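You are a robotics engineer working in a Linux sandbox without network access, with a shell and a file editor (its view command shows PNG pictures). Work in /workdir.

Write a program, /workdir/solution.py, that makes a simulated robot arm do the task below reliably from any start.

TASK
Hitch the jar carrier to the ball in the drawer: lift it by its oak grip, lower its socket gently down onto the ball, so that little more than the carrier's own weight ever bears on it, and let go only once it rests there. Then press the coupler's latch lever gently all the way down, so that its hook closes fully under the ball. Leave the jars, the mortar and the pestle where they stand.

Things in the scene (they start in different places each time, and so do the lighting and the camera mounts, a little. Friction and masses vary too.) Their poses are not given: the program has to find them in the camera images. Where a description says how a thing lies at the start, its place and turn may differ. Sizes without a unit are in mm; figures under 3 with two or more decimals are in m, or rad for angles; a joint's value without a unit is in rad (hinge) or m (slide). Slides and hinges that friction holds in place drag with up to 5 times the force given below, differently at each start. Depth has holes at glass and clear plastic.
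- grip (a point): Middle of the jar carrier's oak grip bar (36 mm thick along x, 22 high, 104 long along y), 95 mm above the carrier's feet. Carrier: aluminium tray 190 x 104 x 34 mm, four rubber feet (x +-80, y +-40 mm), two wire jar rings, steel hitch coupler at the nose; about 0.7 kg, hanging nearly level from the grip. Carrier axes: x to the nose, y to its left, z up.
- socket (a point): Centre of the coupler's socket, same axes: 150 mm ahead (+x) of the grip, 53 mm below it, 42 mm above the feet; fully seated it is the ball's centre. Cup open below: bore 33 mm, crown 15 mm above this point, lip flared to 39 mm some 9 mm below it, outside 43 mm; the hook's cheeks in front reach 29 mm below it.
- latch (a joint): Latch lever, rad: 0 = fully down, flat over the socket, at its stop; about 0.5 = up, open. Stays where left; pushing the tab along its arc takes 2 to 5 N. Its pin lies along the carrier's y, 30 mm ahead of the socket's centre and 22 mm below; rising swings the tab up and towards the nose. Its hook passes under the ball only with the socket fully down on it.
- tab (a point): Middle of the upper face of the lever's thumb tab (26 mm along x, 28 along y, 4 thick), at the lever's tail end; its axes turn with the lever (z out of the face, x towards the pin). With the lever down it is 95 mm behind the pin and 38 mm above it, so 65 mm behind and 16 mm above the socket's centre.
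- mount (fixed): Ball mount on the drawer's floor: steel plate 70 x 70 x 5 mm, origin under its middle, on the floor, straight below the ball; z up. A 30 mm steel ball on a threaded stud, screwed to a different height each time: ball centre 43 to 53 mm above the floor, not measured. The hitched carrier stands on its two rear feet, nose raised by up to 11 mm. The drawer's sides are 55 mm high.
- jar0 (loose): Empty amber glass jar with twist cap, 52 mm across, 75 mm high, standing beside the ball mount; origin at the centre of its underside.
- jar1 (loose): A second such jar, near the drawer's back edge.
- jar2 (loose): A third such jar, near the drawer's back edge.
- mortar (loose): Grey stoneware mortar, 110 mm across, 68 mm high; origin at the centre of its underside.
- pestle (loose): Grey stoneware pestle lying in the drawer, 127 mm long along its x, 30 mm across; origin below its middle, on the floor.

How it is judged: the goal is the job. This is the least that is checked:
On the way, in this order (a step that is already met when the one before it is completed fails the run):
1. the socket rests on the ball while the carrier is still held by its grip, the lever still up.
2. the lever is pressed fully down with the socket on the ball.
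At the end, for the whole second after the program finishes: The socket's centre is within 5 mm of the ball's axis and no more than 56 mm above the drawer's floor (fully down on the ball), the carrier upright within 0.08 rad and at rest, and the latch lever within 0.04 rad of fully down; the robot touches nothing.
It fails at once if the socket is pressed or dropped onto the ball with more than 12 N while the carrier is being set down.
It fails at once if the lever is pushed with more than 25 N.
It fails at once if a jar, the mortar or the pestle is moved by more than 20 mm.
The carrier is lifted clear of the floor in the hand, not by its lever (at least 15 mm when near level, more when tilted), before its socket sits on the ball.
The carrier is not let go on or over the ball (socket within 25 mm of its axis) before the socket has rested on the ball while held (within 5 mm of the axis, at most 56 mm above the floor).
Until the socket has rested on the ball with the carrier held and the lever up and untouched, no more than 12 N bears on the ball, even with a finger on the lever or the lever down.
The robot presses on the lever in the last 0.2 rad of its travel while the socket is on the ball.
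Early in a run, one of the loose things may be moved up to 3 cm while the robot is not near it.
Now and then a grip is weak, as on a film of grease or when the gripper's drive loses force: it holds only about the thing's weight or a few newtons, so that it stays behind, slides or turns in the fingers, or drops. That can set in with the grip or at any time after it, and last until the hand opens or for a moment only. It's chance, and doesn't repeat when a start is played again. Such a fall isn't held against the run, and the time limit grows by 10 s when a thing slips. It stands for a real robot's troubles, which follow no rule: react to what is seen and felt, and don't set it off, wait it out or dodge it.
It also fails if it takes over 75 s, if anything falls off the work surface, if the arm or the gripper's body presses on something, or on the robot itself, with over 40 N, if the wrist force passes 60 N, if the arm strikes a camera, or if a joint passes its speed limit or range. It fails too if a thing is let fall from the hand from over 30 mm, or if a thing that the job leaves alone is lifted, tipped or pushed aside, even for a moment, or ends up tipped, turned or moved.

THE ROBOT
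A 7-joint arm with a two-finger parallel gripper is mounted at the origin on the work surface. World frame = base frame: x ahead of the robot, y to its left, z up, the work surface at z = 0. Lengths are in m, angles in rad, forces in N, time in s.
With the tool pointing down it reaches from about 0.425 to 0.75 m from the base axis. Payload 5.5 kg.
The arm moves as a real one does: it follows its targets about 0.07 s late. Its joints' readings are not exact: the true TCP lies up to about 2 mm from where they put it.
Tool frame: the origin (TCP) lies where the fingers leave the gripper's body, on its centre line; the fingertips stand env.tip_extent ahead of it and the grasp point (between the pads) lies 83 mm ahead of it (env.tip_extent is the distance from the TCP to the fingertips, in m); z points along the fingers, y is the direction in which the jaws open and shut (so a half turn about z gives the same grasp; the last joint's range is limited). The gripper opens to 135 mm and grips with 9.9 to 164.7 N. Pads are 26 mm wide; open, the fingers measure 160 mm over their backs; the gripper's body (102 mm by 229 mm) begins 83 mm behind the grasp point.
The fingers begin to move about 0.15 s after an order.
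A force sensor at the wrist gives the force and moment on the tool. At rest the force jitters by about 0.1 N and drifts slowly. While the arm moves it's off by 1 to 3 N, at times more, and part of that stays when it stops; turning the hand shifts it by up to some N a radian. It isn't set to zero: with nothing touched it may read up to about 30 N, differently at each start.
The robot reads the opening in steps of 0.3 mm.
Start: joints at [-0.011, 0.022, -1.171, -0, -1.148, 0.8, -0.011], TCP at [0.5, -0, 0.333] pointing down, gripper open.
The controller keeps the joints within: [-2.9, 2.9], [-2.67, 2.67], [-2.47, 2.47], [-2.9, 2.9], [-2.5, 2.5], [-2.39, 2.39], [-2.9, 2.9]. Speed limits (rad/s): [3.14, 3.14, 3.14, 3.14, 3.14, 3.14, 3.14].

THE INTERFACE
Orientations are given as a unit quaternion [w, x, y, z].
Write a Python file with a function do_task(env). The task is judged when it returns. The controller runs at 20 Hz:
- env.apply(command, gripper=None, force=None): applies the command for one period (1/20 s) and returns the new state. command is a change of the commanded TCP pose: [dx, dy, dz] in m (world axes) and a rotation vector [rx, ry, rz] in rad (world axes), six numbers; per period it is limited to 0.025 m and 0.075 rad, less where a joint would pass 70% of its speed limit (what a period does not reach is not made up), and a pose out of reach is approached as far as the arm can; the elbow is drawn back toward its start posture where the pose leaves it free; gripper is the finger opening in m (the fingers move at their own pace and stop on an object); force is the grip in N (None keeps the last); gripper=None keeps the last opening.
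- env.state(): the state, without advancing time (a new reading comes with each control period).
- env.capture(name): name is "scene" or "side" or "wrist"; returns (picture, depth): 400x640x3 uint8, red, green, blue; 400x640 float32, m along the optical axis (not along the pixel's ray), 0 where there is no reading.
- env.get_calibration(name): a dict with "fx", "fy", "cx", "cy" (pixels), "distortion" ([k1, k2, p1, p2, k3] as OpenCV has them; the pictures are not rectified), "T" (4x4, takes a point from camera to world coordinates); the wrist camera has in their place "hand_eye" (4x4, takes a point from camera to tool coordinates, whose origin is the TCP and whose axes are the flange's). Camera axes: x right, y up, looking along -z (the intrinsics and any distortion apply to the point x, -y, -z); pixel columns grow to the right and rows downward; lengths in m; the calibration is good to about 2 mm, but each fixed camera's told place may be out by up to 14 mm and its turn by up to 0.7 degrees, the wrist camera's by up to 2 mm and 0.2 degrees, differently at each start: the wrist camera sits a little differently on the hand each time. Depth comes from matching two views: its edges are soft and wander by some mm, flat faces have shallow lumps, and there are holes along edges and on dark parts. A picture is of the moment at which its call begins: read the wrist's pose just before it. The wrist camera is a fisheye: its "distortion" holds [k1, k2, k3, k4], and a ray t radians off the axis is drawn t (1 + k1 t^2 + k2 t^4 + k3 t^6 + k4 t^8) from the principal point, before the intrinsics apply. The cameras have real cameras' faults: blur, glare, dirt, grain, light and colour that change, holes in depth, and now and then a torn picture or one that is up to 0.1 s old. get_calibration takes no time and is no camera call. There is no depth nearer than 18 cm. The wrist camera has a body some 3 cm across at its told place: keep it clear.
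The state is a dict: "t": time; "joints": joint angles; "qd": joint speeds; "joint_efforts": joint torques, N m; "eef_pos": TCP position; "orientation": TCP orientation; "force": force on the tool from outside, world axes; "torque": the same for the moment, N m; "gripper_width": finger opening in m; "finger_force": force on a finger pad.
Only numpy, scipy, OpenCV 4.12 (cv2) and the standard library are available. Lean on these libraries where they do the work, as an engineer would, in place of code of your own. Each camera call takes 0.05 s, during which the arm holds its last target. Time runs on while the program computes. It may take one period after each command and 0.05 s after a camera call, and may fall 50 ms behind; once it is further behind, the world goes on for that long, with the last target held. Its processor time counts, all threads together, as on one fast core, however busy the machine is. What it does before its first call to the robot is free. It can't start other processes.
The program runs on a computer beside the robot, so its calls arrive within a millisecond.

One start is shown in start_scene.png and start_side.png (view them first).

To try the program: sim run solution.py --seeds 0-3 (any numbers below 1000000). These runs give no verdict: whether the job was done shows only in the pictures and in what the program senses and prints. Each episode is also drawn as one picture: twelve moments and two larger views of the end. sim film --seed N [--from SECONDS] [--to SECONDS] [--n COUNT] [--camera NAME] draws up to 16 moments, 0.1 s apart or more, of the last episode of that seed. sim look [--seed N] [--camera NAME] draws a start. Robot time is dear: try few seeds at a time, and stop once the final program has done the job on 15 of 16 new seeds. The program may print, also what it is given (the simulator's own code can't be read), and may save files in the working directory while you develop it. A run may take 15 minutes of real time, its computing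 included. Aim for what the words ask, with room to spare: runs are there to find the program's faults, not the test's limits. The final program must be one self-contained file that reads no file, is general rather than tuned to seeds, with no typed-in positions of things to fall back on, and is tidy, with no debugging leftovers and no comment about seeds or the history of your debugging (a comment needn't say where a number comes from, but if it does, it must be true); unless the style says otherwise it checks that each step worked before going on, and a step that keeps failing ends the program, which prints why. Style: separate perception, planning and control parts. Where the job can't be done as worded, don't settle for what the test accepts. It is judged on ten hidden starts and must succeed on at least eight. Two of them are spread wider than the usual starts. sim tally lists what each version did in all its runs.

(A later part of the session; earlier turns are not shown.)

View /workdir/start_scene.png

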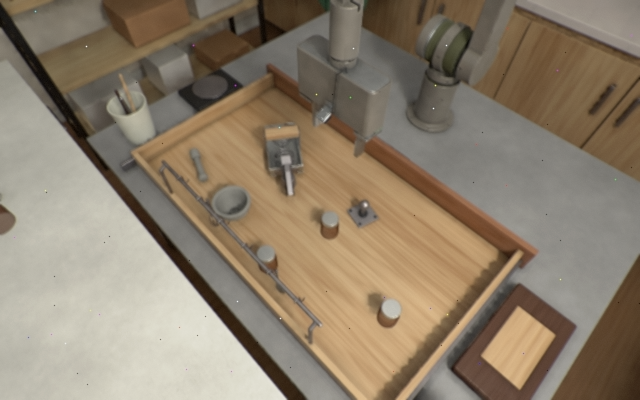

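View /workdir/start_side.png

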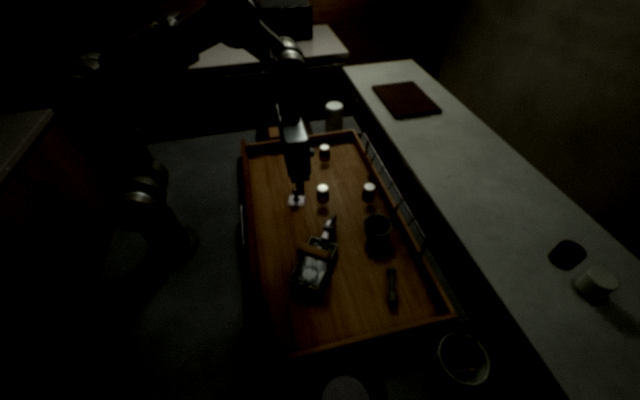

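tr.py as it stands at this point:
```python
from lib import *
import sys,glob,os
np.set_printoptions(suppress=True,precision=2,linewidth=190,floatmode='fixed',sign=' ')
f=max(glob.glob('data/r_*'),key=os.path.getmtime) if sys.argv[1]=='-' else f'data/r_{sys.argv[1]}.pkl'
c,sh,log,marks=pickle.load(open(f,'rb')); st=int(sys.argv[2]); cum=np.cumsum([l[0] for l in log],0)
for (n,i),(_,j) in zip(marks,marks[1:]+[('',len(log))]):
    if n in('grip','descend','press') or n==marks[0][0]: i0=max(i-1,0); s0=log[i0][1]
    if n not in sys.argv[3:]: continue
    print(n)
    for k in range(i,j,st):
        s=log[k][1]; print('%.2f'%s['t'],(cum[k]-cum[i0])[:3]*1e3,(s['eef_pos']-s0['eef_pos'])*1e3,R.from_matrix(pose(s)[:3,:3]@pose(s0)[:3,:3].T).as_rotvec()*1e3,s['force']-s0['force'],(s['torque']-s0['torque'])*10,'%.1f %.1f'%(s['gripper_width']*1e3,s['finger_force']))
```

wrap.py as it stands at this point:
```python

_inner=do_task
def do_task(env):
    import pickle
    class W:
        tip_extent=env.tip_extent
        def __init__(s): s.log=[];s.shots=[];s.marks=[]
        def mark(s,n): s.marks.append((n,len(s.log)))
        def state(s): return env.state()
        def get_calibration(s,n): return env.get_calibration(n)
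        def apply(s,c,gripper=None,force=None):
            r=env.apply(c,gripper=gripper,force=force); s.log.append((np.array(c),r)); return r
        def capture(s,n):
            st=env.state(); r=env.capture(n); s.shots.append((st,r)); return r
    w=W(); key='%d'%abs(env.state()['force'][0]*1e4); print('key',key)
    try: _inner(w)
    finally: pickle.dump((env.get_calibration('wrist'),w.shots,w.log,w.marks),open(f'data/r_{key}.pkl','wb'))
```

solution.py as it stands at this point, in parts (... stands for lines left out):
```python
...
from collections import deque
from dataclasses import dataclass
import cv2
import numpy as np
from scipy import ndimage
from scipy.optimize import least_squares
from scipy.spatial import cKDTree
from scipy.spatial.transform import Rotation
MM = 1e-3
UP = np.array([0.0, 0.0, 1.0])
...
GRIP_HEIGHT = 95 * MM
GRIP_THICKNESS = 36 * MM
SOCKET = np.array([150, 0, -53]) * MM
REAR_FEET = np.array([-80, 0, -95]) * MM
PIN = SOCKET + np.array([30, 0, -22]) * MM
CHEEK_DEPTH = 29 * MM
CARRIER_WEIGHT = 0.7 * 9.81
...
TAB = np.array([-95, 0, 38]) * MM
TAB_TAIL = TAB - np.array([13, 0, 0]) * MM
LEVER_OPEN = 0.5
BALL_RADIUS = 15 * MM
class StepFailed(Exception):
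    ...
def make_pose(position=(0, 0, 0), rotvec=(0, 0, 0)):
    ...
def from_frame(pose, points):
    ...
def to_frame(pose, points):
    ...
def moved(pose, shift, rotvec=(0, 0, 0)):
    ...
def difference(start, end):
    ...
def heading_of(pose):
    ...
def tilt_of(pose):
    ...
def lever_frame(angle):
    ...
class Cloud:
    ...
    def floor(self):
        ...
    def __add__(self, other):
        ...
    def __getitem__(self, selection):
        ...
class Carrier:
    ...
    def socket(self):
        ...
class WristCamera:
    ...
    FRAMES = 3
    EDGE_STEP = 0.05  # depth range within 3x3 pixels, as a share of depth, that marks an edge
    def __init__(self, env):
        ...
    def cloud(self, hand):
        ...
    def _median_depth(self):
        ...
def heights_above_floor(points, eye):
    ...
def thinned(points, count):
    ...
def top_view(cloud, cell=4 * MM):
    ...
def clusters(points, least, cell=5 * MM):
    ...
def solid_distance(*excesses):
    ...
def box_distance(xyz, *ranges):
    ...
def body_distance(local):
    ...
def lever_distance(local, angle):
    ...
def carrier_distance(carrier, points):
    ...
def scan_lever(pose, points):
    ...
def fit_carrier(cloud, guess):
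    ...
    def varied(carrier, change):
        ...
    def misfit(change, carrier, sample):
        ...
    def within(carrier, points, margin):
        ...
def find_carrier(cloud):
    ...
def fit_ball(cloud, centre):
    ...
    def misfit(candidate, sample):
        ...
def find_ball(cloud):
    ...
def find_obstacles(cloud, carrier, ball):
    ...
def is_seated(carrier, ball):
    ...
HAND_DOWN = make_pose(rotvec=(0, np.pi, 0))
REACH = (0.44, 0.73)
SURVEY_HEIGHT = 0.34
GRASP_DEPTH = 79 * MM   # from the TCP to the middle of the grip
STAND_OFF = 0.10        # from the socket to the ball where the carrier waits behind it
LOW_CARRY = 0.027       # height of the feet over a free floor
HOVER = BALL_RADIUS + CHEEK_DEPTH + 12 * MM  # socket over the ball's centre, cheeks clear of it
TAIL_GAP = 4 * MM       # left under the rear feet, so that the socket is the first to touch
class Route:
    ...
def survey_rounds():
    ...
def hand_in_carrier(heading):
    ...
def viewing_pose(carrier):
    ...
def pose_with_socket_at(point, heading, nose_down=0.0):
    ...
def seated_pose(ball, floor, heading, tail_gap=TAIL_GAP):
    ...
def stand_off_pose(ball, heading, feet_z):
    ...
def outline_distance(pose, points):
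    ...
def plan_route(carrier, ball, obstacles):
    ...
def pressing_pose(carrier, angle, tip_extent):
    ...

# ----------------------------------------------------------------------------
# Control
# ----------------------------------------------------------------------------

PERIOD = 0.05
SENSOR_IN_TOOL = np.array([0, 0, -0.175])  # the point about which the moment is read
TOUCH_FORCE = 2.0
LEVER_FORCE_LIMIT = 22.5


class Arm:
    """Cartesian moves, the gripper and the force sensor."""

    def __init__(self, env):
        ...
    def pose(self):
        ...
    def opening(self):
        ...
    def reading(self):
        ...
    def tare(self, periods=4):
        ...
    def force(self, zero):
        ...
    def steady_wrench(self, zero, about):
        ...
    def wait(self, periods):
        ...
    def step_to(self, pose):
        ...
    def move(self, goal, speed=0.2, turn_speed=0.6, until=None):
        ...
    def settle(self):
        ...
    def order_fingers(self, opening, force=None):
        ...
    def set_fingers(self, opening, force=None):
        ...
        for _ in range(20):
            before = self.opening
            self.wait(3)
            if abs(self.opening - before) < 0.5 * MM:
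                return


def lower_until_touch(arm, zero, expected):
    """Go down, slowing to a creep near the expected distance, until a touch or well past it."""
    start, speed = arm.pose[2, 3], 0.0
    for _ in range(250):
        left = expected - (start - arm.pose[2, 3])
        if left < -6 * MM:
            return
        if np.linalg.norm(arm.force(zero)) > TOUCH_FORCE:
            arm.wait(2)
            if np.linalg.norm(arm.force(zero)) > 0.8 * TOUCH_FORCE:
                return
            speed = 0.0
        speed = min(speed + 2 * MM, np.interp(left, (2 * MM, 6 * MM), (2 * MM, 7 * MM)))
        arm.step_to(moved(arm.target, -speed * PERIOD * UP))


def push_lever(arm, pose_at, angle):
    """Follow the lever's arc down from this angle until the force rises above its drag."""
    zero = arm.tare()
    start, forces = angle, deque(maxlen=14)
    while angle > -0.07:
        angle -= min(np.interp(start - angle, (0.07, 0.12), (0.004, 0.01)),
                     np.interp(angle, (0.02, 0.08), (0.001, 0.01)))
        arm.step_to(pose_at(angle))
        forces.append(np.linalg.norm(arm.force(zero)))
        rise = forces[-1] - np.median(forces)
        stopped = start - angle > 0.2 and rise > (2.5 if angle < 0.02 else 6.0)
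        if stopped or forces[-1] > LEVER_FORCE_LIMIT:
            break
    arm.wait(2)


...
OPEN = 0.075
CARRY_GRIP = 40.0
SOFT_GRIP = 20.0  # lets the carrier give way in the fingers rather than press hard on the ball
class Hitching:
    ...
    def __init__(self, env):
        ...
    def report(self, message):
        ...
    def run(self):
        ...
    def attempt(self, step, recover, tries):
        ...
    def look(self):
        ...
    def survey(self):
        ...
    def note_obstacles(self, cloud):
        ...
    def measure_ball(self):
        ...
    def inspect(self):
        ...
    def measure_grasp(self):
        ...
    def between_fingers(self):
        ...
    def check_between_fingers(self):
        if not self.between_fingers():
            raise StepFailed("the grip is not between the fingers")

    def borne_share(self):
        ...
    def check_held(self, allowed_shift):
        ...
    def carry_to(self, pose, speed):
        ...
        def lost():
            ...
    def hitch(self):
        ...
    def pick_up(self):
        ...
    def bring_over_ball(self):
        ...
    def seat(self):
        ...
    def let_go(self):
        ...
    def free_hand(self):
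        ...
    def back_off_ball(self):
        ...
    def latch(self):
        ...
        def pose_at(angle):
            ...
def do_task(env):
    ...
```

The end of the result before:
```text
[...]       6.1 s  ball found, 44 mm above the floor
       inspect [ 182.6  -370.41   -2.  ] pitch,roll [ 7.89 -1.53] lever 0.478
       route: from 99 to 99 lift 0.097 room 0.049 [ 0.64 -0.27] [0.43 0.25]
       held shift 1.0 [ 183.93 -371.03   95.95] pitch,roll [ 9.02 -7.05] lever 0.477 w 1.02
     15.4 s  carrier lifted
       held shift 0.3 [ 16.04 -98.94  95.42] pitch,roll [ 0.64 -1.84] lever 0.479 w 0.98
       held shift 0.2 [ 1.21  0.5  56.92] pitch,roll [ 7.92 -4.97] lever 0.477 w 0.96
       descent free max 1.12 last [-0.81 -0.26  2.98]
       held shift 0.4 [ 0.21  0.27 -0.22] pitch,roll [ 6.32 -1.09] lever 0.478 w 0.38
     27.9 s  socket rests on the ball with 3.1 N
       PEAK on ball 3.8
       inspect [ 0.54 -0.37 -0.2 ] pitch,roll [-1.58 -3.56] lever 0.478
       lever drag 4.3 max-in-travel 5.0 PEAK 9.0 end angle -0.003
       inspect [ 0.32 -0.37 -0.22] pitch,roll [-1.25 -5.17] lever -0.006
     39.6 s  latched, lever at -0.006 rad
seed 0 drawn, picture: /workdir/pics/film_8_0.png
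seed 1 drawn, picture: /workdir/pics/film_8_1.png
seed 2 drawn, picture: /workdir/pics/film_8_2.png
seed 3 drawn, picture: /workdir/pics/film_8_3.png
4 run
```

```bash
cd /workdir; rm data/r_54867.pkl data/r_15252.pkl data/r_4111.pkl; python3 - <<'E'
s=open('wrap.py').read()
s=s.replace("s.shots.append((st,r))","s.shots.append((st,(None,(r[1][:290]*2e4).clip(0,65000).astype(np.uint16))))")
open('wrap.py','w').write(s)
E
cat > cut.py <<'E'

def _run(self):
    self.survey(); self.hitch(); self.latch()
Hitching.run=_run
_sf=Arm.set_fingers
def _s(a,o,f=None):
    if o==0: a.env.mark('grip')
    _sf(a,o,f)
Arm.set_fingers=_s
E
cat solution.py hooks.py cut.py wrap.py > dev.py; sim run dev.py --seeds 0-1 | grep -v route; python3 tr.py 15252 1 grip | head -20;  python3 tr.py 54867 2 descend stop | cut -c1-125| head -150
```

```text
seed 0: ran (36.54 s, 0.94 s of it while the program computed)
  peaks (forces smoothed over 0.04 s; joint_speed as a share of its limit): {'wrist_N': 17.32, 'joint_speed': 0.41}
  printed:
    key 54867
      5.7 s  ball found, 51 mm above the floor
       inspect [ -17.7  -282.97   -9.41] pitch,roll [ 8.59 -2.69] lever 0.536
       held shift 1.6 [ -17.91 -283.21   17.15] pitch,roll [ 8.88 -5.11] lever 0.533 w 1.21
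     12.7 s  carrier lifted
       held shift 0.4 [-34.12 -94.44  18.29] pitch,roll [0.96 0.92] lever 0.532 w 1.23
       held shift 0.4 [-0.08  1.07 56.72] pitch,roll [-23.8   0. ] lever 0.535 w 1.28
       descent free max 1.75 last [-1.86 -1.38  1.61]
       held shift 0.4 [ 0.33  0.27 -0.39] pitch,roll [-24.26   1.35] lever 0.531 w 0.93
     24.3 s  socket rests on the ball with 1.7 N
       PEAK on ball 3.2
       inspect [ 0.19 -0.45 -0.06] pitch,roll [-32.59  -3.62] lever 0.534
       lever drag 10.4 max-in-travel 17.7 PEAK 17.7 end angle 0.020
       inspect [ 0.24 -0.85 -0.18] pitch,roll [-31.55  -3.59] lever -0.007
     35.2 s  latched, lever at -0.007 rad
seed 1: ran (34.55 s, 0.95 s of it while the program computed)
  peaks (forces smoothed over 0.04 s; joint_speed as a share of its limit): {'wrist_N': 13.59, 'joint_speed': 0.44}
  printed:
    key 15252
      5.7 s  ball found, 46 mm above the floor
       inspect [  26.91 -160.17   -4.19] pitch,roll [ 4.73 -4.79] lever 0.465
       held shift 2.6 [  26.37 -162.89   22.18] pitch,roll [ 7.2  -4.84] lever 0.467 w 1.11
     11.7 s  carrier lifted
       held shift 0.3 [  -4.96 -100.27   23.8 ] pitch,roll [ 0.8  -0.53] lever 0.467 w 0.99
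       held shift 0.2 [ 0.13  0.82 56.76] pitch,roll [-1.86 -0.36] lever 0.467 w 1.07
       descent free max 0.96 last [ 0.06 -0.78  2.33]
       held shift 0.3 [ 0.31  0.38 -0.52] pitch,roll [-0.99 -2.28] lever 0.466 w 0.62
     22.4 s  socket rests on the ball with 2.6 N
       PEAK on ball 3.0
       inspect [ 0.46 -0.21  0.26] pitch,roll [-13.03  -4.95] lever 0.465
       lever drag 9.8 max-in-travel 14.0 PEAK 14.0 end angle 0.016
       inspect [0.22 1.29 0.12] pitch,roll [-12.28  -2.01] lever -0.007
     33.2 s  latched, lever at -0.007 rad
seed 0 drawn, picture: /workdir/pics/film_10_0.png
seed 1 drawn, picture: /workdir/pics/film_10_1.png
2 run
grip
9.54 [ 0.00  0.00  0.00] [-0.00  0.00 -0.00] [ 0.00  0.00 -0.00] [ 0.10 -0.05 -0.04] [-0.03  0.02 -0.05] 75.0 0.0
9.59 [ 0.00  0.00  0.00] [-0.00 -0.00 -0.00] [-0.00  0.01 -0.00] [ 0.04 -0.11  0.04] [-0.02  0.11 -0.01] 75.0 0.0
9.64 [ 0.00  0.00  0.00] [-0.00  0.00 -0.00] [ 0.00  0.00 -0.00] [ 0.11 -0.14  0.03] [-0.16  0.04  0.03] 75.0 0.0
9.69 [ 0.00  0.00  0.00] [-0.00 -0.00 -0.00] [-0.00  0.00 -0.00] [ 0.11 -0.05  0.02] [-0.14  0.02 -0.07] 70.5 0.0
9.74 [ 0.00  0.00  0.00] [-0.00  0.00 -0.00] [-0.00  0.00 -0.00] [ 0.07 -0.13  0.28] [-0.10  0.10 -0.01] 62.4 0.0
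9.79 [ 0.00  0.00  0.00] [-0.00 -0.00 -0.00] [ 0.00  0.00 -0.00] [ 0.08 -0.12  0.10] [-0.17  0.03 -0.04] 53.1 0.0
9.84 [ 0.00  0.00  0.00] [ 0.00  0.00 -0.00] [ 0.00  0.00 -0.00] [ 0.01 -0.06  0.14] [-0.13  0.03 -0.04] 43.3 0.0
9.89 [ 0.00  0.00  0.00] [-0.02 -0.15 -0.00] [-0.08  0.00 -0.25] [ 0.42 -2.45 -2.20] [-0.77 -0.82 -0.93] 36.0 10.0
9.94 [ 0.00  0.00  0.00] [-0.02 -0.19 -0.01] [-0.04  0.00 -0.33] [ 0.56  1.55 -1.79] [ 5.30 -1.92 -0.51] 36.0 10.0
9.99 [ 0.00  0.00  0.00] [-0.02 -0.19 -0.01] [-0.04  0.00 -0.33] [ 0.47  1.42 -1.62] [ 5.27 -1.81 -0.59] 36.0 10.0
10.04 [ 0.00  0.00  0.00] [-0.02 -0.19 -0.01] [-0.04 -0.00 -0.33] [ 0.67  1.33 -1.61] [ 5.27 -1.90 -0.55] 36.0 10.0
10.09 [ 0.00  0.00  0.00] [-0.02 -0.18 -0.01] [-0.03  0.00 -0.33] [ 0.66  1.86 -1.63] [ 6.58 -1.93 -0.73] 36.0 40.0
10.14 [ 0.00  0.00  0.00] [-0.01 -0.18 -0.05] [-0.02  0.10 -0.33] [-1.06  2.18 10.59] [ 7.66  2.23 -0.85] 36.0 40.0
10.19 [ 0.00  0.00  0.00] [-0.01 -0.18 -0.05] [-0.02  0.11 -0.34] [-1.14  2.37 11.11] [ 7.66  2.32 -0.73] 36.0 40.0
10.24 [ 0.00  0.00  0.00] [-0.01 -0.18 -0.05] [-0.02  0.11 -0.33] [-1.12  2.30 11.26] [ 7.65  2.29 -0.87] 36.0 40.0
10.29 [ 0.00  0.00  0.00] [-0.01 -0.18 -0.05] [-0.02  0.11 -0.33] [-1.04  2.27 11.14] [ 7.71  2.29 -0.74] 36.0 40.0
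10.34 [ 0.00  0.00  0.09] [-0.01 -0.18 -0.05] [-0.02  0.11 -0.33] [-1.07  2.33 11.15] [ 7.70  2.28 -0.77] 36.0 40.0
10.39 [ 0.00  0.00  0.63] [-0.01 -0.18 -0.05] [-0.02  0.12 -0.33] [-1.20  2.27 11.10] [ 7.66  2.22 -0.72] 36.0 40.0
10.44 [ 0.00  0.00  1.88] [-0.02 -0.18 -0.05] [-0.02  0.11 -0.33] [-1.04  2.26 11.31] [ 7.61  2.23 -0.84] 36.0 40.0
descend
18.32 [ 0.00  0.00 -0.10] [ 0.00 -0.00 -0.02] [ 0.00  0.00 -0.00] [ 0.10 -0.22  0.12] [-0.07 -0.12 -0.05] 36.0 20.0
18.42 [ 0.00  0.00 -0.60] [-0.10  0.00 -0.27] [ 0.02  0.30 -0.01] [-0.01 -0.20  0.21] [-0.01 -0.12 -0.07] 36.0 20.0
18.52 [ 0.00  0.00 -1.30] [-0.30  0.01 -0.85] [ 0.03  0.83 -0.03] [-0.64 -0.32  0.30] [ 0.05  1.75 -0.04] 36.0 20.0
18.62 [ 0.00  0.00 -2.00] [-0.04  0.00 -1.52] [ 0.01 -0.22 -0.08] [ 0.14 -0.23  0.26] [-0.17 -0.37  0.03] 36.0 20.0
18.72 [ 0.00  0.00 -2.70] [ 0.08  0.00 -2.13] [ 0.00 -0.48 -0.11] [ 0.01 -0.22  0.11] [ 0.06 -0.07 -0.06] 36.0 20.0
18.82 [ 0.00  0.00 -3.40] [ 0.17 -0.00 -2.75] [-0.00 -0.81 -0.15] [-0.03  0.11  0.02] [ 0.05 -0.02 -0.02] 36.0 20.0
18.92 [ 0.00  0.00 -4.10] [ 0.06  0.00 -3.41] [ 0.01 -0.63 -0.18] [ 0.28 -0.39 -0.02] [-0.05 -0.06 -0.05] 36.0 20.0
19.02 [ 0.00  0.00 -4.80] [ 0.06  0.00 -4.05] [ 0.01 -0.74 -0.20] [ 0.24 -0.74 -0.11] [-0.03  0.07 -0.06] 36.0 20.0
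19.12 [ 0.00  0.00 -5.50] [ 0.06  0.00 -4.68] [ 0.01 -0.85 -0.24] [ 0.28 -0.44  0.23] [-0.02 -0.07 -0.07] 36.0 20.0
19.22 [ 0.00  0.00 -6.20] [ 0.06  0.01 -5.32] [ 0.01 -0.95 -0.27] [ 0.17 -0.14  0.15] [-0.02 -0.07 -0.11] 36.0 20.0
19.32 [ 0.00  0.00 -6.90] [ 0.04  0.01 -6.38] [ 0.03 -0.29 -0.30] [ 0.03 -0.41 -0.40] [-0.03 -0.06 -0.04] 36.0 20.0
19.42 [ 0.00  0.00 -7.60] [-0.06  0.01 -7.27] [ 0.05  0.22 -0.33] [-0.04 -0.44 -0.21] [ 0.02  0.07 -0.05] 36.0 20.0
19.52 [ 0.00  0.00 -8.30] [-0.02  0.01 -7.94] [ 0.05  0.09 -0.37] [ 0.20 -0.35  0.13] [ 0.04 -0.06 -0.03] 36.0 20.0
19.62 [ 0.00  0.00 -9.00] [ 0.00  0.01 -8.57] [ 0.05 -0.04 -0.41] [ 0.42 -0.05  0.11] [ 0.09 -0.10 -0.06] 36.0 20.0
19.72 [ 0.00  0.00 -9.70] [-0.00  0.01 -9.23] [ 0.06 -0.10 -0.43] [ 0.06 -0.23  0.42] [-0.03 -0.16 -0.06] 36.0 20.0
19.82 [  0.00   0.00 -10.40] [ 0.00  0.01 -9.91] [ 0.06 -0.14 -0.47] [ 0.06 -0.41  0.38] [-0.07 -0.11 -0.03] 36.0 20.0
19.92 [  0.00   0.00 -11.10] [  0.00   0.01 -10.60] [ 0.06 -0.17 -0.50] [ 0.21 -0.39  0.25] [-0.04  0.03  0.01] 36.0 20.0
20.02 [  0.00   0.00 -11.80] [  0.00   0.01 -11.29] [ 0.06 -0.18 -0.53] [ 0.11 -0.12  0.00] [ 0.06 -0.07 -0.13] 36.0 20.0
20.12 [  0.00   0.00 -12.50] [  0.00   0.01 -11.99] [ 0.07 -0.19 -0.56] [ 0.12 -0.09  0.28] [ 0.10  0.04 -0.03] 36.0 20.0
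20.22 [  0.00   0.00 -13.20] [  0.00   0.01 -12.68] [ 0.07 -0.19 -0.59] [-0.04 -0.24  0.27] [ 0.09 -0.03  0.01] 36.0 20.0
20.32 [  0.00   0.00 -13.90] [  0.00   0.01 -13.38] [ 0.07 -0.20 -0.52] [ 0.28 -0.29  0.16] [-0.14 -0.05 -0.25] 36.0 20.0
20.42 [  0.00   0.00 -14.60] [  0.00   0.01 -14.08] [ 0.07 -0.21  0.22] [ 0.24 -0.45  0.09] [-0.08 -0.06 -0.08] 36.0 20.0
20.52 [  0.00   0.00 -15.30] [  0.00   0.01 -14.78] [ 0.08 -0.21  0.19] [ 0.21 -0.52  0.06] [-0.03 -0.09  0.01] 36.0 20.0
20.62 [  0.00   0.00 -16.00] [  0.00   0.01 -15.48] [ 0.08 -0.21  0.15] [ 0.54 -0.34 -0.12] [-0.06 -0.08 -0.02] 36.0 20.0
20.72 [  0.00   0.00 -16.70] [  0.00   0.02 -16.18] [ 0.08 -0.21  0.12] [ 0.40 -0.37 -0.13] [-0.03 -0.13  0.01] 36.0 20.0
20.82 [  0.00   0.00 -17.40] [  0.00   0.02 -16.88] [ 0.09 -0.21  0.09] [ 0.17 -0.34  0.15] [-0.03  0.02 -0.10] 36.0 20.0
20.92 [  0.00   0.00 -18.10] [  0.00   0.02 -17.59] [ 0.09 -0.21  0.06] [-0.12 -0.35 -0.18] [-0.04  0.02 -0.00] 36.0 20.0
21.02 [  0.00   0.00 -18.80] [  0.00   0.02 -18.28] [ 0.09 -0.21  0.03] [-0.00 -0.18  0.14] [ 0.04  0.03 -0.08] 36.0 20.0
21.12 [  0.00   0.00 -19.50] [  0.00   0.01 -18.98] [ 0.09 -0.21 -0.01] [ 0.16 -0.18  0.00] [-0.04  0.02  0.01] 36.0 20.0
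21.22 [  0.00   0.00 -20.20] [  0.00   0.02 -19.68] [ 0.10 -0.21 -0.04] [ 0.39 -0.43  0.46] [-0.05 -0.01 -0.04] 36.0 20.0
21.32 [  0.00   0.00 -20.90] [  0.00   0.02 -20.38] [ 0.10 -0.21 -0.08] [-0.15  0.08  0.05] [ 0.04  0.03 -0.17] 36.0 20.0
21.42 [  0.00   0.00 -21.60] [ -0.03   0.02 -21.08] [ 0.10 -0.13 -0.10] [-0.05 -0.04  0.51] [-0.06  0.43  0.18] 36.0 20.0
21.52 [  0.00   0.00 -22.30] [ -0.09   0.02 -21.80] [ 0.11  0.04 -0.12] [-0.33 -0.24  0.27] [-0.26  0.87  0.34] 36.0 20.0
21.62 [  0.00   0.00 -22.93] [ -0.06   0.01 -22.48] [ 0.10 -0.04  0.60] [-0.22 -0.27  0.03] [-0.40  0.96  0.53] 36.0 20.0
21.72 [  0.00   0.00 -23.48] [ -0.10   0.02 -23.09] [ 0.11  0.07  0.58] [-0.23 -0.37  0.01] [-0.43  1.40  0.56] 36.0 20.0
21.82 [  0.00   0.00 -23.95] [ -0.11   0.02 -23.61] [ 0.11  0.09  0.56] [-0.15 -0.21  0.12] [-0.48  1.70  0.72] 36.0 20.0
21.92 [  0.00   0.00 -24.36] [ -0.11   0.02 -24.06] [ 0.11  0.09  0.55] [-0.55 -0.44  0.54] [-0.72  1.95  0.85] 36.0 20.0
22.02 [  0.00   0.00 -24.72] [ -0.10   0.02 -24.44] [ 0.11  0.07  0.53] [-0.63 -0.47  0.21] [-0.80  2.31  0.93] 36.0 20.0
22.12 [  0.00   0.00 -25.03] [ -0.10   0.01 -24.78] [ 0.11  0.05  0.52] [-0.68 -0.65  0.26] [-0.97  2.55  1.10] 36.0 20.0
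22.22 [  0.00   0.00 -25.30] [ -0.09   0.01 -25.07] [ 0.11  0.03  0.51] [-0.81 -0.63  0.31] [-0.99  2.75  1.09] 36.0 20.0
22.32 [  0.00   0.00 -25.54] [ -0.08   0.01 -25.32] [ 0.11 -0.00  0.50] [-0.92 -0.45  0.39] [-1.03  2.86  1.21] 36.0 20.0
22.42 [  0.00   0.00 -25.74] [ -0.07   0.02 -25.54] [ 0.11 -0.02  0.49] [-1.01 -0.55  0.34] [-0.97  3.07  1.35] 36.0 20.0
22.52 [  0.00   0.00 -25.94] [ -0.07   0.01 -25.75] [ 0.11 -0.03  0.48] [-1.04 -0.35  0.38] [-1.07  3.24  1.43] 36.0 20.0
22.62 [  0.00   0.00 -26.14] [ -0.06   0.01 -25.94] [ 0.11 -0.05  0.47] [-1.15 -0.69  0.38] [-1.12  3.39  1.37] 36.0 20.0
22.72 [  0.00   0.00 -26.34] [ -0.05   0.01 -26.14] [ 0.11 -0.07  0.47] [-1.05 -0.79  0.31] [-1.07  3.47  1.52] 36.0 20.0
22.82 [  0.00   0.00 -26.54] [ -0.05   0.01 -26.34] [ 0.11 -0.09  0.46] [-0.92 -0.44  0.13] [-1.07  3.56  1.63] 36.0 20.0
22.92 [  0.00   0.00 -26.74] [ -0.04   0.01 -26.54] [ 0.11 -0.10  0.45] [-1.12 -0.61  0.39] [-1.15  3.72  1.64] 36.0 20.0
23.02 [  0.00   0.00 -26.94] [ -0.04   0.01 -26.74] [ 0.11 -0.11  0.44] [-1.24 -0.72  0.55] [-1.13  3.73  1.72] 36.0 20.0
23.12 [  0.00   0.00 -27.14] [ -0.03   0.01 -26.94] [ 0.11 -0.12  0.44] [-1.17 -0.85  0.39] [-1.17  3.84  1.77] 36.0 20.0
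23.22 [  0.00   0.00 -27.34] [ -0.03   0.01 -27.14] [ 0.11 -0.13  0.43] [-1.34 -0.70  0.38] [-1.21  3.97  1.81] 36.0 20.0
23.32 [  0.00   0.00 -27.54] [ -0.03   0.01 -27.34] [ 0.12 -0.14  0.42] [-1.30 -0.69  0.40] [-1.09  3.97  1.73] 36.0 20.0
23.42 [  0.00   0.00 -27.74] [ -0.02   0.01 -27.54] [ 0.11 -0.15  0.42] [-1.41 -0.68  0.39] [-1.17  4.07  1.85] 36.0 20.0
23.52 [  0.00   0.00 -27.94] [ -0.02   0.01 -27.73] [ 0.11 -0.15  0.41] [-1.47 -0.51  0.40] [-1.03  4.03  1.76] 36.0 20.0
23.62 [  0.00   0.00 -28.14] [ -0.01   0.01 -27.92] [ 0.11 -0.18  0.40] [-1.55 -1.16  0.95] [-0.93  4.36  2.05] 36.0 20.0
23.72 [  0.00   0.00 -28.14] [ -0.00   0.01 -27.99] [ 0.11 -0.21  0.40] [-1.80 -1.38  1.67] [-0.96  4.58  2.16] 36.0 20.0
stop
23.77 [  0.00   0.00 -28.14] [ -0.00   0.01 -27.99] [ 0.11 -0.22  0.40] [-1.78 -1.52  1.64] [-0.92  4.54  2.21] 36.0 20.0
23.87 [  0.00   0.00 -28.14] [ -0.00   0.01 -28.00] [ 0.11 -0.22  0.40] [-1.91 -1.47  1.76] [-0.97  4.69  2.11] 36.0 20.0
23.97 [  0.00   0.00 -28.14] [  0.00   0.01 -28.02] [ 0.11 -0.22  0.40] [-1.90 -1.56  1.85] [-0.95  4.73  2.25] 36.0 20.0
24.07 [  0.00   0.00 -28.14] [  0.01   0.01 -28.03] [ 0.11 -0.23  0.40] [-1.98 -1.64  1.98] [-0.93  4.84  2.34] 36.0 20.0
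```

```bash
cd /workdir; python3 tr.py 54867 3 press up | cut -c1-150 | head -34; python3 tr.py 54867 1 press | tail -10; cat > ed.py <<'E'
s=open('solution.py').read()
def rep(a,b):
    global s
    assert s.count(a)==1,a
    s=s.replace(a,b)
def between(a,b,new):
    global s
    i=s.index(a); j=s.index(b,i); s=s[:i]+new+s[j:]
def save(): open('solution.py','w').write(s)
E
python3 - <<'E'
from ed import *
between('def lower_until_touch','def push_lever','''def lower_until_touch(arm, zero, expected):
    """Go down until something bears from below, or well past the expected distance.

    The hand slows to a creep near that distance and under load, and gives way to side
    forces, so that the socket's flare can steer it onto the ball.
    """
    def bears(force):
        return force[2] > TOUCH_FORCE + np.linalg.norm(force[:2])

    start, speed = arm.pose[2, 3], 0.0
    for _ in range(200):
        force = arm.force(zero)
        if bears(force):
            arm.wait(2)
            force, speed = arm.force(zero), 0.0
        left = expected - (start - arm.pose[2, 3])
        load, side = np.linalg.norm(force), np.linalg.norm(force[:2])
        if bears(force) or load > BALL_FORCE_LIMIT or left < -6 * MM:
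            return
        speed = min(speed + 3 * MM,
                    MM * np.interp(left / MM, (1.5, 5, 12, 18), (2.5, 7, 8, 14)),
                    MM * np.interp(load, (1.0, 1.8, 3.5), (14, 3, 0)))
        give_way = MM * np.interp(side, (0.9, 2.5), (0, 3)) * force[:2] / max(side, 0.1)
        arm.step_to(moved(arm.target, PERIOD * np.r_[give_way, -speed]))


''')
rep('TOUCH_FORCE = 2.0\n','TOUCH_FORCE = 1.6\nBALL_FORCE_LIMIT = 7.0\n')
rep('raise StepFailed("the grip is not between the fingers")','raise StepFailed(f"the fingers are {self.arm.opening / MM:.0f} mm apart, not on the grip")')
save()
E
cat > cal.py <<'E'

def _run(s):
    s.survey(); s.pick_up(); s.bring_over_ball(); arm=s.arm
    for off in [(0,0),(4,0),(-4,0),(0,4),(0,-4)]:
        g0=seated_pose(s.ball,s.floor,s.route.heading); Rm=g0[:3,:3]; g=g0@make_pose(np.r_[off,0]*MM)
        s.carry_to(moved(g,HOVER*UP),.04); c=s.look(); b=fit_ball(c,s.ball)
        s.carry_to(moved(g,.027*UP),.03); arm.settle(); z=arm.tare(); t=s.env.state()['t']; i=len(s.env.log)
        lower_until_touch(arm,z,.027); t=s.env.state()['t']-t; s.measure_grasp()
        f=np.array([r['force']-arm.pose[:3,:3]@z[0] for _,r in s.env.log[i:]]); i=len(s.env.log)
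        print('OFF',off,'hover ball',None if b is None else (b-s.ball)@Rm*1e3,'t %.1f'%t,'end',(s.carrier.socket-s.ball)@Rm*1e3,'F',f[-1]@Rm,'peak %.1f'%np.linalg.norm(f,axis=1).max())
        arm.move(moved(arm.target,.03*UP),.03)
        f=np.array([r['force']-arm.pose[:3,:3]@z[0] for _,r in s.env.log[i:]]);print('OFF   liftoff peak %.1f'%np.linalg.norm(f,axis=1).max())
Hitching.run=_run
E
cat solution.py hooks.py cal.py wrap.py > dev.py; sim run dev.py --seeds 0,2,4 | grep -E "seed|OFF|Error|Fail|key"
```

```text
press
28.64 [ 0.00  0.00  0.00] [ 0.08  0.01  0.02] [ 0.03 -0.18 -0.00] [-0.01  0.07  0.01] [ 0.24 -0.16 -0.02] 0.6 0.0
28.79 [ 0.00  0.00  0.00] [ 0.11  0.63  0.04] [ 1.43 -0.27  0.19] [-0.04  0.34  0.14] [ 0.28 -0.03 -0.08] 0.6 0.0
28.94 [-0.36 -1.00 -0.88] [ 0.14  0.67 -0.37] [ 1.52 -0.50  1.84] [-0.04  0.29  0.36] [-0.07  0.12 -0.02] 0.6 0.0
29.09 [-0.71 -1.98 -1.77] [-0.28  0.52 -2.10] [ 1.36  0.30  3.59] [ 0.03  0.10  0.15] [ 0.20  0.03 -0.08] 0.6 0.0
29.24 [-1.06 -2.96 -2.67] [-0.53 -1.03 -3.75] [ 1.14  1.44  2.77] [-0.24 -0.27 -0.10] [ 0.05 -0.15  0.03] 0.6 0.0
29.39 [-1.41 -3.92 -3.58] [-0.35 -2.23 -4.89] [ 1.25  1.21  2.20] [-1.09  5.04  8.24] [12.70  1.82 -0.14] 0.6 4.1
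29.54 [-1.75 -4.88 -4.51] [-0.69 -3.37 -6.24] [ 0.99  2.41  1.93] [-1.79  3.28 10.30] [ 7.38  3.28 -0.11] 0.6 5.2
29.69 [-2.09 -5.82 -5.44] [-1.05 -4.57 -7.70] [ 0.71  3.66  1.56] [-1.97  0.59 12.33] [ 1.49  4.68 -0.11] 0.6 6.4
29.84 [-2.49 -6.93 -6.58] [-1.44 -5.84 -9.27] [ 0.43  4.96  1.17] [-2.64 -1.73 15.14] [-4.94  6.27  0.04] 0.6 7.6
29.99 [-3.04 -8.47 -8.20] [ -1.94  -7.44 -11.18] [ 0.19  6.15  0.77] [-2.99 -2.92 16.12] [-8.72  7.14  0.04] 0.6 8.1
30.14 [ -3.78 -10.54 -10.49] [ -2.54  -9.25 -13.15] [ 0.21  5.93  0.82] [-3.51 -2.44 15.74] [-6.45  8.26 -0.07] 0.6 7.6
30.29 [ -4.56 -12.71 -13.04] [ -3.30 -11.42 -15.72] [ 0.17  5.95  0.84] [-3.44 -1.97 14.43] [-5.65  8.95  0.05] 0.6 7.2
30.44 [ -5.31 -14.81 -15.65] [ -4.05 -13.55 -18.39] [ 0.12  5.98  0.87] [-3.27 -2.06 13.58] [-4.62  8.95  0.01] 0.6 6.8
30.59 [ -6.04 -16.83 -18.33] [ -4.79 -15.59 -21.13] [ 0.09  6.01  0.93] [-3.25 -1.32 12.83] [-3.26  8.59  0.04] 0.6 6.4
30.74 [ -6.73 -18.78 -21.07] [ -5.52 -17.56 -23.92] [ 0.06  6.03  0.99] [-3.72 -0.11 12.31] [-1.70  7.87 -0.04] 0.6 6.0
30.89 [ -7.40 -20.65 -23.88] [ -6.23 -19.44 -26.77] [ 0.04  6.03  1.07] [-3.10 -0.16 11.55] [-0.28  6.67 -0.06] 0.6 5.6
31.04 [ -8.04 -22.44 -26.74] [ -6.93 -21.23 -29.68] [ 0.02  6.02  1.17] [-2.05  0.54 10.18] [ 1.69  4.79 -0.07] 0.6 5.2
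31.19 [ -8.65 -24.15 -29.66] [ -7.60 -22.93 -32.63] [ 0.00  6.00  1.29] [-1.15  1.57  9.58] [ 3.83  2.65 -0.09] 0.6 4.7
31.34 [ -9.22 -25.77 -32.63] [ -8.25 -24.54 -35.62] [-0.01  5.95  1.42] [-0.36  2.23  8.95] [ 5.99  0.02 -0.16] 0.6 4.3
31.49 [ -9.77 -27.31 -35.65] [ -8.89 -26.07 -38.64] [-0.02  5.91  1.56] [ 0.70  3.23  8.37] [ 8.38 -3.16 -0.09] 0.6 4.0
31.64 [-10.29 -28.76 -38.72] [ -9.49 -27.50 -41.70] [-0.03  5.85  1.72] [ 1.44  4.32  7.82] [10.57 -5.48 -0.07] 0.6 3.7
31.79 [-10.77 -30.13 -41.83] [ -9.93 -28.84 -44.80] [-0.02  5.72  1.83] [ 1.70  5.13  7.35] [12.44 -4.74 -0.17] 0.6 3.6
31.94 [-11.22 -31.41 -44.98] [-10.38 -30.09 -47.94] [-0.02  5.61  1.95] [ 1.85  5.58  6.93] [14.47 -5.20 -0.14] 0.6 3.4
32.09 [-11.60 -32.49 -47.88] [-10.82 -31.28 -51.04] [-0.05  5.61  2.01] [ 1.74  5.49  7.14] [13.70 -5.04 -0.15] 0.6 3.5
32.24 [-11.83 -33.14 -49.73] [-11.12 -32.13 -53.33] [-0.07  5.62  1.98] [ 1.56  5.52  7.15] [13.80 -5.06 -0.12] 0.6 3.5
32.39 [-11.97 -33.52 -50.87] [-11.27 -32.60 -54.71] [-0.07  5.53  2.05] [ 1.41  5.81  8.31] [14.75 -5.07 -0.02] 0.6 3.9
32.54 [-12.05 -33.75 -51.58] [-11.35 -32.87 -55.47] [-0.04  5.41  2.08] [  0.93   6.11  10.44] [16.81 -4.12 -0.02] 0.6 5.1
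32.69 [-12.10 -33.89 -52.01] [-11.34 -32.93 -55.61] [ 0.01  5.04  2.29] [-0.03  6.76 13.54] [19.41 -2.04  0.13] 0.6 6.6
up
32.84 [-12.10 -33.89 -51.98] [-11.34 -32.94 -55.63] [ 0.03  4.90  2.38] [-0.05  6.96 13.76] [19.73 -1.45  0.24] 0.6 6.7
32.99 [-12.10 -33.89 -50.98] [-11.35 -32.96 -55.58] [ 0.01  4.83  2.37] [-0.28  5.79 10.96] [16.70 -1.02  0.13] 0.6 5.3
33.14 [-12.10 -33.89 -49.04] [-11.36 -32.97 -55.47] [-0.00  4.66  2.36] [-0.32  4.81  4.83] [12.57 -0.03  0.25] 0.6 2.3
33.29 [-12.10 -33.89 -48.03] [-11.14 -33.54 -54.61] [ 0.06  3.12  1.34] [-0.09  0.51  0.05] [ 0.11 -0.06 -0.11] 0.6 0.0
32.34 [-11.93 -33.42 -50.55] [-11.23 -32.47 -54.34] [-0.07  5.56  2.02] [ 1.52  5.53  7.49] [14.51 -5.07 -0.13] 0.6 3.7
32.39 [-11.97 -33.52 -50.87] [-11.27 -32.60 -54.71] [-0.07  5.53  2.05] [ 1.41  5.81  8.31] [14.75 -5.07 -0.02] 0.6 3.9
32.44 [-12.00 -33.61 -51.14] [-11.31 -32.71 -55.01] [-0.06  5.50  2.05] [ 1.23  5.79  8.42] [15.23 -4.84 -0.01] 0.6 4.0
32.49 [-12.02 -33.69 -51.38] [-11.34 -32.80 -55.27] [-0.06  5.48  2.06] [ 1.26  6.00  8.38] [15.46 -4.68 -0.04] 0.6 4.1
32.54 [-12.05 -33.75 -51.58] [-11.35 -32.87 -55.47] [-0.04  5.41  2.08] [  0.93   6.11  10.44] [16.81 -4.12 -0.02] 0.6 5.1
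32.59 [-12.07 -33.81 -51.74] [-11.34 -32.90 -55.52] [-0.02  5.26  2.15] [  0.54   6.29  11.66] [18.06 -3.24  0.09] 0.6 5.7
32.64 [-12.08 -33.85 -51.89] [-11.34 -32.92 -55.56] [-0.00  5.14  2.23] [  0.34   6.49  12.75] [18.85 -2.63  0.09] 0.6 6.1
32.69 [-12.10 -33.89 -52.01] [-11.34 -32.93 -55.61] [ 0.01  5.04  2.29] [-0.03  6.76 13.54] [19.41 -2.04  0.13] 0.6 6.6
32.74 [-12.10 -33.89 -52.01] [-11.34 -32.94 -55.63] [ 0.02  4.96  2.34] [  0.05   7.08  14.08] [19.75 -1.65  0.24] 0.6 6.9
32.79 [-12.10 -33.89 -52.01] [-11.34 -32.94 -55.63] [ 0.03  4.92  2.36] [-0.19  6.84 14.06] [19.72 -1.61  0.18] 0.6 6.8
seed 0: ran (58.31 s, 1.16 s of it while the program computed)
    key 54867
    OFF (0, 0) hover ball [ 0.15 -0.26  0.72] t 4.6 end [ 0.3  -0.07 -0.46] F [-2.49  0.18  5.46] peak 6.0
    OFF   liftoff peak 6.1
    OFF (4, 0) hover ball [-0.03 -0.39  0.28] t 1.9 end [ 3.02  0.72 10.71] F [-5.82  0.17  4.58] peak 7.5
    OFF   liftoff peak 7.6
    OFF (-4, 0) hover ball [-0.9  -0.66  0.52] t 4.6 end [-1.87 -0.01 -0.48] F [-0.66  0.49  3.75] peak 3.9
    OFF   liftoff peak 5.4
    OFF (0, 4) hover ball [-0.32 -0.08  0.77] t 4.2 end [-0.75  1.51 -0.43] F [-0.52  0.25  3.24] peak 3.3
    OFF   liftoff peak 3.8
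    OFF (0, -4) hover ball [-0.45 -0.74  0.51] t 5.5 end [-0.53 -0.47 -0.45] F [-0.85  0.52  3.85] peak 4.0
    OFF   liftoff peak 4.4
seed 2: ran (63.03 s, 1.18 s of it while the program computed)
    key 4111
    OFF (0, 0) hover ball [-0.09  0.16  0.16] t 4.2 end [-0.28 -0.44 -0.61] F [-0.65  0.83  4.21] peak 4.3
    OFF   liftoff peak 5.4
    OFF (4, 0) hover ball [0.06 0.15 0.26] t 5.2 end [ 1.15  0.68 -0.56] F [0.8  0.67 5.01] peak 5.8
    OFF   liftoff peak 5.7
    OFF (-4, 0) hover ball [-0.48 -0.12  0.19] t 5.1 end [-1.24  0.26 -0.54] F [-0.77  1.01  4.08] peak 4.6
    OFF   liftoff peak 3.9
    OFF (0, 4) hover ball [-0.11  0.19  0.04] t 4.0 end [-0.52  2.36 -0.56] F [-0.57  0.06  4.06] peak 4.1
    OFF   liftoff peak 4.5
    OFF (0, -4) hover ball [-0.19  0.05  0.25] t 5.2 end [-0.19 -0.02 -0.56] F [-0.79  0.8   4.83] peak 5.0
    OFF   liftoff peak 5.0
seed 4: ran (62.57 s, 1.07 s of it while the program computed)
    key 123884
    OFF (0, 0) hover ball [-0.06 -0.39  0.4 ] t 4.2 end [-0.07 -0.34 -0.52] F [-1.49  1.26  4.64] peak 5.0
    OFF   liftoff peak 5.4
    OFF (4, 0) hover ball [-0.13 -0.37  0.07] t 5.4 end [ 0.69 -0.28 -0.56] F [-2.3   0.32  5.84] peak 6.3
    OFF   liftoff peak 6.7
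    OFF (-4, 0) hover ball [ 0.1   0.36 -0.25] t 4.9 end [-1.42  0.23 -0.51] F [-0.96  0.41  3.83] peak 5.7
    OFF   liftoff peak 4.2
    OFF (0, 4) hover ball [0.54 0.13 0.5 ] t 5.0 end [-0.41  0.46 -0.44] F [0.8  0.19 4.28] peak 4.4
    OFF   liftoff peak 5.9
    OFF (0, -4) hover ball [ 0.04 -0.19  0.2 ] t 5.2 end [ 0.03 -0.34 -0.5 ] F [-1.18  0.84  4.05] peak 4.3
    OFF   liftoff peak 4.7
seed 0 drawn, picture: /workdir/pics/film_13_0.png
seed 2 drawn, picture: /workdir/pics/film_13_2.png
seed 4 drawn, picture: /workdir/pics/film_13_4.png
```

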